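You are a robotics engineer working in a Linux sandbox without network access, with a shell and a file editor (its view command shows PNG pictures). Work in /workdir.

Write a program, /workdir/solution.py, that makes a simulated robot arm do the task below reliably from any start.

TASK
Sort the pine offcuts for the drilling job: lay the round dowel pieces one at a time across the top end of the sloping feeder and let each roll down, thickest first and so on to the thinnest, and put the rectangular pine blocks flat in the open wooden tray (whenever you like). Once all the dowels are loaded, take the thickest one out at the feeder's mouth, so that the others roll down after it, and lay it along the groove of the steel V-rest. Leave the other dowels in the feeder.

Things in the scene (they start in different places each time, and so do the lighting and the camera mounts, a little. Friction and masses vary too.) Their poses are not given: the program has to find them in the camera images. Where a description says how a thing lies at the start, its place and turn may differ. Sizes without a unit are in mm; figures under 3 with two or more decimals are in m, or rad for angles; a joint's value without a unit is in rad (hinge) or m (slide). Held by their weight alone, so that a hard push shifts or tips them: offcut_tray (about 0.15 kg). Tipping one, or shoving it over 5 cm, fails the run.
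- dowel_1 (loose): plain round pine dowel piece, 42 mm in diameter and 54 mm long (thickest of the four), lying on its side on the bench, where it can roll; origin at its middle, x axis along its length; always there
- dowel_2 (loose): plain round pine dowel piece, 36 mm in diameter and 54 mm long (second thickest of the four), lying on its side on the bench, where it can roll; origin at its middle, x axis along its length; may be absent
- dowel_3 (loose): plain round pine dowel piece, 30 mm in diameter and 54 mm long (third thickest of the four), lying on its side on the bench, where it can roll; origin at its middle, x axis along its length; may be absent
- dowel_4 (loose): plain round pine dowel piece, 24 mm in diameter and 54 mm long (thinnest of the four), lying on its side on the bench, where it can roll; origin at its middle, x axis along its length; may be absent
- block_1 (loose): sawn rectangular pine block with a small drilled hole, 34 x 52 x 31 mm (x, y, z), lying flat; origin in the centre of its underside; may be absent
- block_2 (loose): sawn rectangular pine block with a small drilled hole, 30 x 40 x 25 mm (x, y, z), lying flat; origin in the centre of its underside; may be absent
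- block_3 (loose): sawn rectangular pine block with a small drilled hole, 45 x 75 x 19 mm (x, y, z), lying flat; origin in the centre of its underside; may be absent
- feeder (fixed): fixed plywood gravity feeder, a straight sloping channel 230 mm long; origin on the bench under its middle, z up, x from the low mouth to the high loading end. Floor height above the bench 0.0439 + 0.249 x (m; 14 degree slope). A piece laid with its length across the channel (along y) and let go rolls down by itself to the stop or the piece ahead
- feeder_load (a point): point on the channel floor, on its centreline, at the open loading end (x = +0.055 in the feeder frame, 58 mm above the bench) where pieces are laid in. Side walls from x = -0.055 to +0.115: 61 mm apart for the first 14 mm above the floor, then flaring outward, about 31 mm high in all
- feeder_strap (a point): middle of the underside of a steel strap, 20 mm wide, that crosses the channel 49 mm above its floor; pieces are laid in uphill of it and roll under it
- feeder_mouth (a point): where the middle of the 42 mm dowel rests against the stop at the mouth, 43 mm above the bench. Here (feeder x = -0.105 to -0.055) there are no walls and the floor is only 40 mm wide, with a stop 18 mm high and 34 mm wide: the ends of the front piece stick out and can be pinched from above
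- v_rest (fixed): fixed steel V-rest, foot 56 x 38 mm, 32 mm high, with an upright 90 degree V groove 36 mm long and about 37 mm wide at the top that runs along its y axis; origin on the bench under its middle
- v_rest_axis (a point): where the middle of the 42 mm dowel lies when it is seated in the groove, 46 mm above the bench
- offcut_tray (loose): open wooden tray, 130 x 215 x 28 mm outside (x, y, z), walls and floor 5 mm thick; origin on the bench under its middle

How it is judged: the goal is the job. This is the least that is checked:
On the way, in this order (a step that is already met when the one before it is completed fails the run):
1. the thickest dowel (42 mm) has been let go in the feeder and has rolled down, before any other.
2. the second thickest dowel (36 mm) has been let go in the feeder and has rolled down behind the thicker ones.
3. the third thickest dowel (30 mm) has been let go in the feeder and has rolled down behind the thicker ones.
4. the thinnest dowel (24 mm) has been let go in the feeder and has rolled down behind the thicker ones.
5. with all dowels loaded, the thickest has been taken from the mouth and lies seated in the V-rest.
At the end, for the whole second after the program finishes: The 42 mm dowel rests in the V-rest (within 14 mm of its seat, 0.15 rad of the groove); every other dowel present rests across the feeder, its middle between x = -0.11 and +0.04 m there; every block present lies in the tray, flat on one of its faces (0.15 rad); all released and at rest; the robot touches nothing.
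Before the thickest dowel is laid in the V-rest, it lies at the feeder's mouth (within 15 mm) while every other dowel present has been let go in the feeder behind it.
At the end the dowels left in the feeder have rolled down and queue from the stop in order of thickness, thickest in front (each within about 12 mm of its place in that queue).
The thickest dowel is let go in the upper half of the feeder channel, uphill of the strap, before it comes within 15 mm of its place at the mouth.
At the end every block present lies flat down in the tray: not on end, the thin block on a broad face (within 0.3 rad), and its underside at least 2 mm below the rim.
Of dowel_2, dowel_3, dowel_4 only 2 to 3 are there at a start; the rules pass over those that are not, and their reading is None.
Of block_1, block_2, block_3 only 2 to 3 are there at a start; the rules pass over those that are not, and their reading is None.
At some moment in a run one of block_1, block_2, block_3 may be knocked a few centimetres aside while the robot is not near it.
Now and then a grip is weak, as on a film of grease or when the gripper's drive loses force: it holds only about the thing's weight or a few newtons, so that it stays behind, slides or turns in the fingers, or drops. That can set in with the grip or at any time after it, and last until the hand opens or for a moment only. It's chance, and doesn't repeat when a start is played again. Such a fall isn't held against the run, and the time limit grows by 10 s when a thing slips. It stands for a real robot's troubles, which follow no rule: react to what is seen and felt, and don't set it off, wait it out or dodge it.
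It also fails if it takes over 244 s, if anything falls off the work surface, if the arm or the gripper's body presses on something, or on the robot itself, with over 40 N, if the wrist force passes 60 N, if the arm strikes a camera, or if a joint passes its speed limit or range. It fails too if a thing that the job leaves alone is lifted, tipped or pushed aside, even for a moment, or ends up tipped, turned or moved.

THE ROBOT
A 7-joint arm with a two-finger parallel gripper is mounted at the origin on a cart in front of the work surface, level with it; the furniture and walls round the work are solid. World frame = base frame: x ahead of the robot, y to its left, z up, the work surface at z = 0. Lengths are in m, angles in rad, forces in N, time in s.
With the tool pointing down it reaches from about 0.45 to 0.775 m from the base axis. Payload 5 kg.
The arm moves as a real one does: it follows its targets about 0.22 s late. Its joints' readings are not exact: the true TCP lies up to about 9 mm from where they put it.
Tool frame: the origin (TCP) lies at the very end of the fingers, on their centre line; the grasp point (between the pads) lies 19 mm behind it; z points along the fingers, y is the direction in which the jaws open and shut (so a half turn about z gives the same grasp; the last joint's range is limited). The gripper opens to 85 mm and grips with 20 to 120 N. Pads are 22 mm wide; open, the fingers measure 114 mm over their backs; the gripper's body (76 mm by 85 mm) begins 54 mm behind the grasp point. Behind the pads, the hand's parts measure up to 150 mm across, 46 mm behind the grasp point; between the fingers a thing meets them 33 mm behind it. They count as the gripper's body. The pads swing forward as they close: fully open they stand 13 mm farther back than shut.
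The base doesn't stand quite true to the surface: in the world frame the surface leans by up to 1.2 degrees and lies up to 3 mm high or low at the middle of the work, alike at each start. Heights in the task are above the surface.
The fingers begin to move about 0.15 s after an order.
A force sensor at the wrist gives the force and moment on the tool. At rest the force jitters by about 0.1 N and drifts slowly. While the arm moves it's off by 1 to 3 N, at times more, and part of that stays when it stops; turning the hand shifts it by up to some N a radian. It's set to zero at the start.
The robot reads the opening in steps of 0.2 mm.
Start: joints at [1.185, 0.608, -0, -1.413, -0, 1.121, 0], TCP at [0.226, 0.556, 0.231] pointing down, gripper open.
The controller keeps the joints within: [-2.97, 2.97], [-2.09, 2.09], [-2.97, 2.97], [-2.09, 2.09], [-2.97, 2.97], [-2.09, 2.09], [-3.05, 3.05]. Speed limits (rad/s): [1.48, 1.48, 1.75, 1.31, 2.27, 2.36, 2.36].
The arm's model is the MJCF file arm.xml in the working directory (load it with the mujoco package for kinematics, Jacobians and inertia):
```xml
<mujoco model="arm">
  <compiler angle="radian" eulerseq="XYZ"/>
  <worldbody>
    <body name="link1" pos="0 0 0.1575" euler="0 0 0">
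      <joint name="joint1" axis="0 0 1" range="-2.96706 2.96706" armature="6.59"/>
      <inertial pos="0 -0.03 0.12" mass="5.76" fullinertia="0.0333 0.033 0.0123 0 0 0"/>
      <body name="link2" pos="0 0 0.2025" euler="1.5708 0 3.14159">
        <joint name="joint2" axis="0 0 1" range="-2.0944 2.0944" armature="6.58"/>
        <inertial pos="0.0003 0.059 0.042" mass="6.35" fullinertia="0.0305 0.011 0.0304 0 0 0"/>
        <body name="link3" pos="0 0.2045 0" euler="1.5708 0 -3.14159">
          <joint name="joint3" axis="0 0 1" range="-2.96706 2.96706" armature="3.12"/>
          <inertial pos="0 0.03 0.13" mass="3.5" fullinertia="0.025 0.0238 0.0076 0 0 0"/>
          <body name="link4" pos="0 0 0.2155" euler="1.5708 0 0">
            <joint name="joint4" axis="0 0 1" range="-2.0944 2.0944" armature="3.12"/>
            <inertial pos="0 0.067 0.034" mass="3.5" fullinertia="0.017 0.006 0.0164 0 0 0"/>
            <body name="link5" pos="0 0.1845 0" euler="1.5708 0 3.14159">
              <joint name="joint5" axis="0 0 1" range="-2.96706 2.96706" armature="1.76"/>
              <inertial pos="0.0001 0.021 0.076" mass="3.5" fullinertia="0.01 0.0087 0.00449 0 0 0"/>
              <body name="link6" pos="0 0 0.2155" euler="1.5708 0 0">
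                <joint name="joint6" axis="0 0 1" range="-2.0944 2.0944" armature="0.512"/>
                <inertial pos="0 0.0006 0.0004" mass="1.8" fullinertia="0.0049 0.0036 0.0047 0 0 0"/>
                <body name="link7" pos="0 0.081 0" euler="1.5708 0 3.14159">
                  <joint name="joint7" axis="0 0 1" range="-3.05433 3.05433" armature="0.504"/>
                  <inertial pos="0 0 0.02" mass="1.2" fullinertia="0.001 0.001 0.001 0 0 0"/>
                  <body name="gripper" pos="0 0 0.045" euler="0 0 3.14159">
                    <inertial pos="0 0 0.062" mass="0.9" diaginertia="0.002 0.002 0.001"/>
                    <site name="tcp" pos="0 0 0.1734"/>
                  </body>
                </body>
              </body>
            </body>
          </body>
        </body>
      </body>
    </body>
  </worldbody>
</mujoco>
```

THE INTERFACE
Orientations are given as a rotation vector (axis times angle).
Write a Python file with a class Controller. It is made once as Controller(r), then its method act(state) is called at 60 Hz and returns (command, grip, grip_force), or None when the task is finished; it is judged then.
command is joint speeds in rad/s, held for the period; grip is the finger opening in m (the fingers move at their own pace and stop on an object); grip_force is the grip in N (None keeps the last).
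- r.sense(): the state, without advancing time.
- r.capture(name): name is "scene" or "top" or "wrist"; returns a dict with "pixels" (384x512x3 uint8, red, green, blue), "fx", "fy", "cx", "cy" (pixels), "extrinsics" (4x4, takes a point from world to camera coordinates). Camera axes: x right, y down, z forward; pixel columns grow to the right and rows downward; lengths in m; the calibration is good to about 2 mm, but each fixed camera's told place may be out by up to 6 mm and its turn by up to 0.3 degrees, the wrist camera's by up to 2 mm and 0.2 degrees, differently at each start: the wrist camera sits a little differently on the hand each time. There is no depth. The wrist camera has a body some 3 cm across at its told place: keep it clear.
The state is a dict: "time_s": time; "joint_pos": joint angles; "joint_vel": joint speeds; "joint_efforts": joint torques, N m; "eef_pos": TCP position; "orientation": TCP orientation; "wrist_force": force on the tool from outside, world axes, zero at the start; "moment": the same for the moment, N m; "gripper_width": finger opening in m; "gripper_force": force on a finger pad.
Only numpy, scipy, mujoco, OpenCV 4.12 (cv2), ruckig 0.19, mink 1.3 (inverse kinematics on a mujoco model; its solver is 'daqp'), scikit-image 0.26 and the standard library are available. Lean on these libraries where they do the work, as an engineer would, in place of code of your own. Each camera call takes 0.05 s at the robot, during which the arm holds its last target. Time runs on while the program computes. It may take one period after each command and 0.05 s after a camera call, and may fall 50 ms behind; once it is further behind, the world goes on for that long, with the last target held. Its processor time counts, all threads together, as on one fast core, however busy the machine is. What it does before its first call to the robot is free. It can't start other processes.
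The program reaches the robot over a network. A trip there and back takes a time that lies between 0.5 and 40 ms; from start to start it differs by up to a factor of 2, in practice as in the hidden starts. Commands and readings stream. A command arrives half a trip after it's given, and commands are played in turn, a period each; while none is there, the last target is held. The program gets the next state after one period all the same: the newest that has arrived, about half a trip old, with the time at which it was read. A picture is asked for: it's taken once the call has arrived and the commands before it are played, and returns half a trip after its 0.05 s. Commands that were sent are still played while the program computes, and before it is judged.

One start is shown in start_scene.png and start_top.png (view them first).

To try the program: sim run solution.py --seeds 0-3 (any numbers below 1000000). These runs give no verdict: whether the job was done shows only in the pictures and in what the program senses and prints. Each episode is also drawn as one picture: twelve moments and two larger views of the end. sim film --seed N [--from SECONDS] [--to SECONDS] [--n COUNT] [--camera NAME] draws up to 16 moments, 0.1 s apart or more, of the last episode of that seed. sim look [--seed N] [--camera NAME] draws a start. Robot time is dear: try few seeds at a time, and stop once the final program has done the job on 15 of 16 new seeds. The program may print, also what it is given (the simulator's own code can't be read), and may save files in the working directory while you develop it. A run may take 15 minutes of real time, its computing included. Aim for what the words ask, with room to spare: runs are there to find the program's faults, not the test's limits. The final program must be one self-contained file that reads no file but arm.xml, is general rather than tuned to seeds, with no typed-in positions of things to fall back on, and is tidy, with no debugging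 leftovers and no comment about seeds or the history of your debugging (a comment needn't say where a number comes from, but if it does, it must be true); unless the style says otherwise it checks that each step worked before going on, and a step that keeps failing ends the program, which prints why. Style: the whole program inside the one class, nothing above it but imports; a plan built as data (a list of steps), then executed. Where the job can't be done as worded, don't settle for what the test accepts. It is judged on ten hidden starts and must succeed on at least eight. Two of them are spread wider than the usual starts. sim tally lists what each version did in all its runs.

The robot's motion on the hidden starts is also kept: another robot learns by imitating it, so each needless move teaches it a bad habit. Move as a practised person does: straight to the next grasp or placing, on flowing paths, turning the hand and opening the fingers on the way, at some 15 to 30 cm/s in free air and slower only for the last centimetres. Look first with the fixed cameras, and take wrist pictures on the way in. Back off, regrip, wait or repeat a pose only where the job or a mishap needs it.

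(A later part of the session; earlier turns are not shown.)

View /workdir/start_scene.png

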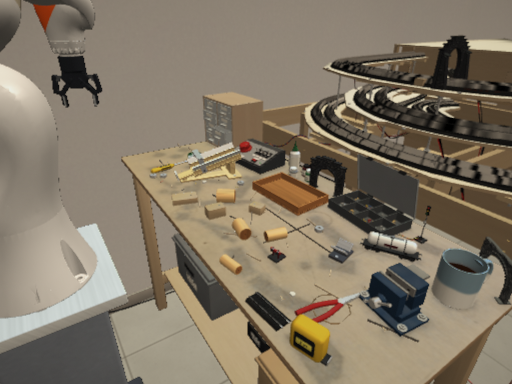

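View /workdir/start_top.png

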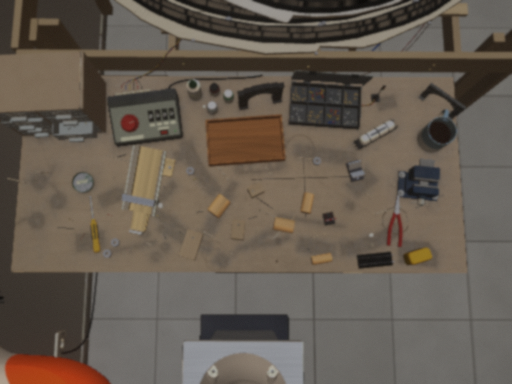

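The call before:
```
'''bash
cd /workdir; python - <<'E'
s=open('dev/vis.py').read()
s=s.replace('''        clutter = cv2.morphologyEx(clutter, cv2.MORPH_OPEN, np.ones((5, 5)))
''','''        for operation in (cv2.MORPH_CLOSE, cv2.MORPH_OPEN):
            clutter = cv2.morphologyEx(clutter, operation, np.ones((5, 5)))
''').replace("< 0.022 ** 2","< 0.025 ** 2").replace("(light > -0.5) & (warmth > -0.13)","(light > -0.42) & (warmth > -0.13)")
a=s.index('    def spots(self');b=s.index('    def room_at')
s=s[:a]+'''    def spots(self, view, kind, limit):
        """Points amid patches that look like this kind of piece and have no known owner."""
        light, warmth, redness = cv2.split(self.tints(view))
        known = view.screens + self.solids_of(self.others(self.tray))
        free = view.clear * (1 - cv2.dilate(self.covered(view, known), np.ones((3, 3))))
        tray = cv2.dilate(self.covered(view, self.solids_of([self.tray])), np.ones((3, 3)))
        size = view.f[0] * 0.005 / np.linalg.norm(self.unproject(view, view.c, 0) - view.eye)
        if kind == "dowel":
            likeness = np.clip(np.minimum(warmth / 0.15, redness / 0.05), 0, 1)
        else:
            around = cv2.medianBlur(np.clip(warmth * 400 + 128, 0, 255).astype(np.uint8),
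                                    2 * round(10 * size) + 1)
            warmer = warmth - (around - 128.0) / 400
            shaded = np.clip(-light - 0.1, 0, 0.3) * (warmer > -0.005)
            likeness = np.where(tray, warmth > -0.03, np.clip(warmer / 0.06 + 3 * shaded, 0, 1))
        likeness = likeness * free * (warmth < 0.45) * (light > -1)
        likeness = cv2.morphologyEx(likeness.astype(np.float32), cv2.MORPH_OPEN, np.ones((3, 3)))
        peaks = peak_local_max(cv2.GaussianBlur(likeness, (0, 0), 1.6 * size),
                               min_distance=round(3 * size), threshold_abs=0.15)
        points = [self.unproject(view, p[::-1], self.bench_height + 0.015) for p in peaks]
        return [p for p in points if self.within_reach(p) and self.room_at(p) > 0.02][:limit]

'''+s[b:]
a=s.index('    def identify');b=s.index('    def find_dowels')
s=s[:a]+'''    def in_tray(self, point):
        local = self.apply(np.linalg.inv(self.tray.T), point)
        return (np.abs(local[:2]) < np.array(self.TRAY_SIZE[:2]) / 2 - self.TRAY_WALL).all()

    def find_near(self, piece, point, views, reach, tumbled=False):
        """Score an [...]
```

```text
0.15 #1 feeder [0.61, 0.61] [0.545 0.26  0.   ]
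0.15 #1 V-rest [0.32, 0.45] [ 0.606 -0.367 -0.   ]
0.15 #1 widths [24.2, 39.7, 28.3, 32.8]
0.15 #1 block? 75 mm block 0.696 [ 0.403 -0.181  0.009] 0.03
0.15 #1 block? 52 mm block 0.6509 [ 0.455 -0.266  0.014] 0.0535
0.15 #1 block? 40 mm block 0.4989 [ 0.699 -0.103  0.013] 0.0364
== 0 4.48 ['42 mm dowel', '36 mm dowel', '30 mm dowel', '24 mm dowel', '75 mm block', '52 mm block', '40 mm block']
0.15 #1 feeder [0.57, 0.59] [0.523 0.289 0.   ]
0.15 #1 V-rest [0.32, 0.51] [ 0.488 -0.301 -0.   ]
0.15 #1 widths [29.7, 23.3, 35.9, 41.5]
0.15 #1 block? 75 mm block 0.6688 [ 0.479 -0.198  0.009] 0.0488
0.15 #1 block? 40 mm block 0.5521 [ 0.531 -0.097  0.013] 0.0743
0.15 #1 block? 52 mm block 0.354 [ 0.343 -0.204  0.016] 0.002
0.15 #1 block? 52 mm block 0.2847 [0.563 0.563 0.015] 0.0392
0.15 #1 block? 52 mm block 0.2781 [ 0.449 -0.323  0.016] 0.048
0.15 #1 block? 52 mm block 0.2586 [0.607 0.261 0.015] 0.0492
0.15 #1 block? 52 mm block 0.2156 [ 0.686 -0.405  0.015] 0.002
0.15 #1 block? 52 mm block 0.1973 [ 0.688 -0.258  0.015] 0.016
0.15 #1 block? 52 mm block 0.1885 [ 0.618 -0.419  0.015] 0.0
== 1 3.25 ['42 mm dowel', '36 mm dowel', '30 mm dowel', '24 mm dowel', '75 mm block', '40 mm block']
0.15 #1 feeder [0.54, 0.63] [0.459 0.277 0.   ]
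0.15 #1 V-rest [0.32, 0.66] [ 0.526 -0.303 -0.   ]
0.15 #1 widths [26.5, 42.0, 35.8]
0.15 #1 block? 75 mm block 0.7365 [0.407 0.165 0.009] 0.0308
0.15 #1 block? 52 mm block 0.6884 [ 0.375 -0.242  0.016] 0.014
0.15 #1 block? 40 mm block 0.5638 [ 0.488 -0.127  0.013] 0.134
== 2 3.06 ['42 mm dowel', '36 mm dowel', '24 mm dowel', '75 mm block', '52 mm block', '40 mm block']
0.15 #1 feeder [0.57, 0.6] [0.531 0.26  0.   ]
0.15 #1 V-rest [0.31, 0.31, 0.54] [ 0.617 -0.281 -0.   ]
0.15 #1 widths [40.2, 28.3, 23.3]
0.15 #1 block? 52 mm block 0.6908 [ 0.442 -0.299  0.016] 0.0428
0.15 #1 block? 40 mm block 0.5649 [ 0.551 -0.123  0.013] 0.1735
0.15 #1 block? 75 mm block 0.37 [ 0.662 -0.453  0.01 ] 0.0056
0.15 #1 block? 75 mm block 0.2972 [ 0.35  -0.195  0.009] 0.0
0.15 #1 block? 75 mm block 0.2964 [ 0.64 -0.08  0.01] 0.0807
0.15 #1 block? 75 mm block 0.2841 [0.564 0.544 0.009] 0.0312
0.15 #1 block? 75 mm block 0.2508 [ 0.714 -0.172  0.01 ] 0.002
0.15 #1 block? 75 mm block 0.2361 [0.722 0.078 0.01 ] 0.0232
0.15 #1 block? 75 mm block 0.2348 [ 0.706 -0.389  0.01 ] 0.0
== 3 4.34 ['42 mm dowel', '30 mm dowel', '24 mm dowel', '52 mm block', '40 mm block']
0.15 #1 feeder [0.58, 0.59] [0.539 0.268 0.   ]
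0.15 #1 V-rest [0.25, 0.28, 0.62] [ 0.602 -0.291  0.   ]
0.15 #1 widths [44.1, 27.2, 31.8]
0.15 #1 block? 75 mm block 0.7181 [0.525 0.024 0.01 ] 0.0695
0.15 #1 block? 52 mm block 0.6698 [0.419 0.046 0.015] 0.062
0.15 #1 block? 40 mm block 0.589 [ 0.531 -0.098  0.013] 0.046
== 4 3.09 ['42 mm dowel', '30 mm dowel', '24 mm dowel', '75 mm block', '52 mm block', '40 mm block']
0.15 #1 feeder [0.6, 0.6] [0.461 0.29  0.   ]
0.15 #1 V-rest [0.13, 0.3, 0.32, 0.48] [ 0.593 -0.28  -0.   ]
0.15 #1 widths [36.0, 43.2, 24.1]
0.15 #1 block? 52 mm block 0.7278 [ 0.416 -0.015  0.015] 0.062
0.15 #1 block? 40 mm block 0.6487 [ 0.464 -0.297  0.012] 0.0656
0.15 #1 block? 75 mm block 0.378 [0.545 0.273 0.01 ] 0.106
0.15 #1 block? 75 mm block 0.264 [ 0.689 -0.265  0.01 ] 0.004
0.15 #1 block? 75 mm block 0.2629 [ 0.706 -0.158  0.01 ] 0.002
0.15 #1 block? 75 mm block 0.251 [0.56  0.579 0.009] 0.0
0.15 #1 block? 75 mm block 0.2481 [0.477 0.572 0.01 ] 0.01
0.15 #1 block? 75 mm block 0.2395 [ 0.717 -0.389  0.009] 0.0
0.15 #1 block? 75 mm block 0.221 [ 0.644 -0.097  0.009] 0.066
0.15 #1 block? 75 mm block 0.2042 [ 0.686 -0.386  0.009] 0.0
== 5 5.55 ['42 mm dowel', '36 mm dowel', '24 mm dowel', '52 mm block', '40 mm block']
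0.15 #1 feeder [0.57, 0.58] [0.539 0.276 0.   ]
0.15 #1 V-rest [0.51] [ 0.601 -0.345  0.   ]
0.15 #1 widths [24.7, 29.9, 42.0, 35.6]
0.15 #1 block? 52 mm block 0.724 [0.394 0.172 0.015] 0.036
0.15 #1 block? 40 mm block 0.6805 [ 0.432 -0.204  0.012] 0.078
0.15 #1 block? 75 mm block 0.4099 [0.651 0.077 0.01 ] 0.0611
0.15 #1 block? 75 mm block 0.3421 [0.652 0.077 0.009] 0.0627
0.15 #1 block? 75 mm block 0.3016 [ 0.351 -0.189  0.009] 0.0
0.15 #1 block? 75 mm block 0.2656 [ 0.743 -0.059  0.01 ] 0.0256
0.15 #1 block? 75 mm block 0.249 [ 0.66 -0.45  0.01] 0.0028
0.15 #1 block? 75 mm block 0.2481 [0.665 0.216 0.009] 0.0
0.15 #1 block? 75 mm block 0.2209 [ 0.717 -0.405  0.01 ] 0.0
0.15 #1 block? 75 mm block 0.1903 [ 0.669 -0.38   0.01 ] 0.0
== 6 4.33 ['42 mm dowel', '36 mm dowel', '30 mm dowel', '24 mm dowel', '52 mm block', '40 mm block']
0.15 #1 feeder [0.57, 0.58] [0.53  0.289 0.   ]
0.15 #1 V-rest [0.29, 0.51] [ 0.498 -0.331 -0.   ]
0.15 #1 widths [41.7, 29.8, 35.6]
0.15 #1 block? 75 mm block 0.7082 [ 0.432 -0.091  0.008] 0.06
0.15 #1 block? 52 mm block 0.6442 [ 0.553 -0.138  0.015] 0.1588
0.15 #1 block? 40 mm block 0.5677 [ 0.573 -0.218  0.012] 0.1192
== 7 5.47 ['42 mm dowel', '36 mm dowel', '30 mm dowel', '75 mm block', '52 mm block', '40 mm block']
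0.15 #1 feeder [0.56, 0.56] [0.53  0.261 0.   ]
0.15 #1 V-rest [0.36, 0.56] [ 0.567 -0.344 -0.   ]
0.15 #1 widths [24.8, 43.0, 37.0]
0.15 #1 block? 52 mm block 0.6354 [0.522 0.085 0.015] 0.0903
0.15 #1 block? 75 mm block 0.6227 [ 0.515 -0.2    0.011] 0.1339
0.15 #1 block? 40 mm block 0.2888 [ 0.734 -0.414  0.012] 0.0
0.15 #1 block? 40 mm block 0.2724 [ 0.344 -0.224  0.012] 0.002
0.15 #1 block? 40 mm block 0.2379 [ 0.685 -0.38   0.013] 0.0
0.15 #1 block? 40 mm block 0.2272 [ 0.697 -0.217  0.012] 0.022
0.15 #1 block? 40 mm block 0.2233 [ 0.688 -0.286  0.013] 0.0072
== 8 4.88 ['42 mm dowel', '36 mm dowel', '24 mm dowel', '52 mm block', '75 mm block']
0.15 #1 feeder [0.52, 0.53] [0.521 0.246 0.   ]
0.15 #1 V-rest [0.49] [ 0.617 -0.32  -0.   ]
0.15 #1 widths [23.9, 40.9, 35.7, 29.6]
0.15 #1 block? 52 mm block 0.717 [0.421 0.118 0.015] 0.06
0.15 #1 block? 75 mm block 0.6671 [ 0.529 -0.048  0.01 ] 0.1004
0.15 #1 block? 40 mm block 0.3385 [ 0.696 -0.126  0.013] 0.0352
0.15 #1 block? 40 mm block 0.3176 [ 0.351 -0.184  0.012] 0.002
0.15 #1 block? 40 mm block 0.2288 [ 0.664 -0.437  0.012] 0.0224
0.15 #1 block? 40 mm block 0.2027 [ 0.695 -0.377  0.013] 0.0
0.15 #1 block? 40 mm block 0.198 [ 0.699 -0.273  0.012] 0.0152
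== 9 4.96 ['42 mm dowel', '36 mm dowel', '30 mm dowel', '24 mm dowel', '52 mm block', '75 mm block']
0.15 #1 feeder [0.58, 0.6] [0.549 0.316 0.   ]
0.15 #1 V-rest [0.35, 0.5] [ 0.519 -0.341 -0.   ]
0.15 #1 widths [30.2, 41.8, 23.2]
0.15 #1 block? 75 mm block 0.6677 [0.527 0.183 0.009] 0.1463
0.15 #1 block? 40 mm block 0.5568 [0.459 0.    0.013] 0.0344
0.15 #1 block? 52 mm block 0.3975 [0.61  0.039 0.016] 0.1339
0.15 #1 block? 52 mm block 0.3811 [ 0.603 -0.122  0.015] 0.12
0.15 #1 block? 52 mm block 0.3226 [ 0.607 -0.007  0.016] 0.1495
0.15 #1 block? 52 mm block 0.316 [ 0.345 -0.21   0.015] 0.0
0.15 #1 block? 52 mm block 0.3037 [ 0.517 -0.35   0.015] 0.03
0.15 #1 block? 52 mm block 0.2908 [0.567 0.558 0.015] 0.038
0.15 #1 block? 52 mm block 0.1913 [ 0.694 -0.371  0.015] 0.0
0.15 #1 block? 52 mm block 0.1896 [ 0.687 -0.237  0.015] 0.0256
0.15 #1 block? 52 mm block 0.1749 [ 0.691 -0.277  0.016] 0.0056
== 10 4.92 ['42 mm dowel', '30 mm dowel', '24 mm dowel', '75 mm block', '40 mm block']
0.15 #1 feeder [0.67, 0.67] [0.465 0.234 0.   ]
0.15 #1 V-rest [0.25, 0.33, 0.63] [ 0.49  -0.237 -0.   ]
0.15 #1 widths [34.7, 23.1, 39.8]
0.15 #1 block? 52 mm block 0.6354 [ 0.409 -0.19   0.016] 0.056
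0.15 #1 block? 40 mm block 0.5323 [ 0.511 -0.089  0.014] 0.03
0.15 #1 block? 75 mm block 0.34 [ 0.605 -0.119  0.009] 0.062
0.15 #1 block? 75 mm block 0.2958 [ 0.502 -0.13   0.01 ] 0.0
0.15 #1 block? 75 mm block 0.2725 [0.584 0.547 0.01 ] 0.048
0.15 #1 block? 75 mm block 0.2625 [ 0.735 -0.087  0.01 ] 0.006
0.15 #1 block? 75 mm block 0.2428 [ 0.706 -0.159  0.009] 0.0
0.15 #1 block? 75 mm block 0.23 [0.646 0.084 0.009] 0.0644
0.15 #1 block? 75 mm block 0.2235 [ 0.698 -0.384  0.01 ] 0.0
0.15 #1 block? 75 mm block 0.2167 [0.663 0.528 0.01 ] 0.0
== 11 4.71 ['42 mm dowel', '36 mm dowel', '24 mm dowel', '52 mm block', '40 mm block']
0.15 #1 feeder [0.58, 0.58] [0.531 0.276 0.   ]
0.15 #1 V-rest [0.29, 0.59] [ 0.56  -0.353  0.   ]
0.15 #1 widths [23.2, 35.6, 29.3, 40.5]
0.15 #1 block? 75 mm block 0.6949 [0.439 0.009 0.01 ] 0.0684
0.15 #1 block? 40 mm block 0.6122 [0.408 0.145 0.012] 0.056
0.15 #1 block? 52 mm block 0.5901 [0.499 0.163 0.015] 0.142
== 12 4.19 ['42 mm dowel', '36 mm dowel', '30 mm dowel', '24 mm dowel', '75 mm block', '40 mm block', '52 mm block']
0.15 #1 feeder [0.58, 0.58] [0.506 0.272 0.   ]
0.15 #1 V-rest [0.36, 0.61] [ 0.475 -0.312 -0.   ]
0.15 #1 widths [25.4, 44.1, 30.7, 36.0]
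0.15 #1 block? 40 mm block 0.7122 [ 0.407 -0.249  0.012] 0.0408
0.15 #1 block? 52 mm block 0.7115 [0.501 0.062 0.015] 0.0835
0.15 #1 block? 75 mm block 0.3433 [ 0.672 -0.448  0.01 ] 0.004
0.15 #1 block? 75 mm block 0.3194 [0.593 0.241 0.01 ] 0.0752
0.15 #1 block? 75 mm block 0.2693 [ 0.359 -0.186  0.009] 0.0
0.15 #1 block? 75 mm block 0.2602 [ 0.703 -0.265  0.01 ] 0.0056
0.15 #1 block? 75 mm block 0.241 [ 0.72  -0.173  0.009] 0.0
0.15 #1 block? 75 mm block 0.2259 [ 0.713 -0.382  0.009] 0.0
0.15 #1 block? 75 mm block 0.2006 [0.606 0.559 0.009] 0.038
0.15 #1 block? 75 mm block 0.197 [ 0.702 -0.085  0.01 ] 0.0216
== 13 4.21 ['42 mm dowel', '36 mm dowel', '30 mm dowel', '24 mm dowel', '40 mm block', '52 mm block']
0.15 #1 feeder [0.59, 0.59] [0.53  0.311 0.   ]
0.15 #1 V-rest [0.29, 0.33, 0.53] [ 0.603 -0.341 -0.   ]
0.15 #1 widths [23.6, 40.7, 34.7, 28.8]
0.15 #1 block? 52 mm block 0.7552 [ 0.432 -0.248  0.015] 0.0436
0.15 #1 block? 75 mm block 0.7308 [0.427 0.015 0.009] 0.074
0.15 #1 block? 40 mm block 0.4224 [0.644 0.079 0.013] 0.0891
0.15 #1 block? 40 mm block 0.2836 [ 0.343 -0.217  0.012] 0.002
0.15 #1 block? 40 mm block 0.2526 [ 0.694 -0.103  0.013] 0.0304
0.15 #1 block? 40 mm block 0.25 [ 0.729 -0.104  0.013] 0.008
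0.15 #1 block? 40 mm block 0.2419 [ 0.699 -0.193  0.013] 0.018
0.15 #1 block? 40 mm block 0.2302 [ 0.699 -0.283  0.013] 0.002
0.15 #1 block? 40 mm block 0.201 [ 0.691 -0.374  0.013] 0.0
0.15 #1 block? 40 mm block 0.1699 [ 0.641 -0.098  0.013] 0.0851
== 14 4.68 ['42 mm dowel', '36 mm dowel', '30 mm dowel', '24 mm dowel', '52 mm block', '75 mm block']
0.15 #1 feeder [0.54, 0.56] [0.462 0.243 0.   ]
0.15 #1 V-rest [0.23, 0.56] [ 0.534 -0.333 -0.   ]
0.15 #1 widths [42.4, 35.2, 28.5]
0.15 #1 block? 75 mm block 0.7104 [ 0.423 -0.256  0.009] 0.0436
0.15 #1 block? 52 mm block 0.6767 [ 0.532 -0.2    0.015] 0.1555
0.15 #1 block? 40 mm block 0.5551 [ 0.57  -0.132  0.012] 0.1552
== 15 4.29 ['42 mm dowel', '36 mm dowel', '30 mm dowel', '75 mm block', '52 mm block', '40 mm block']
```

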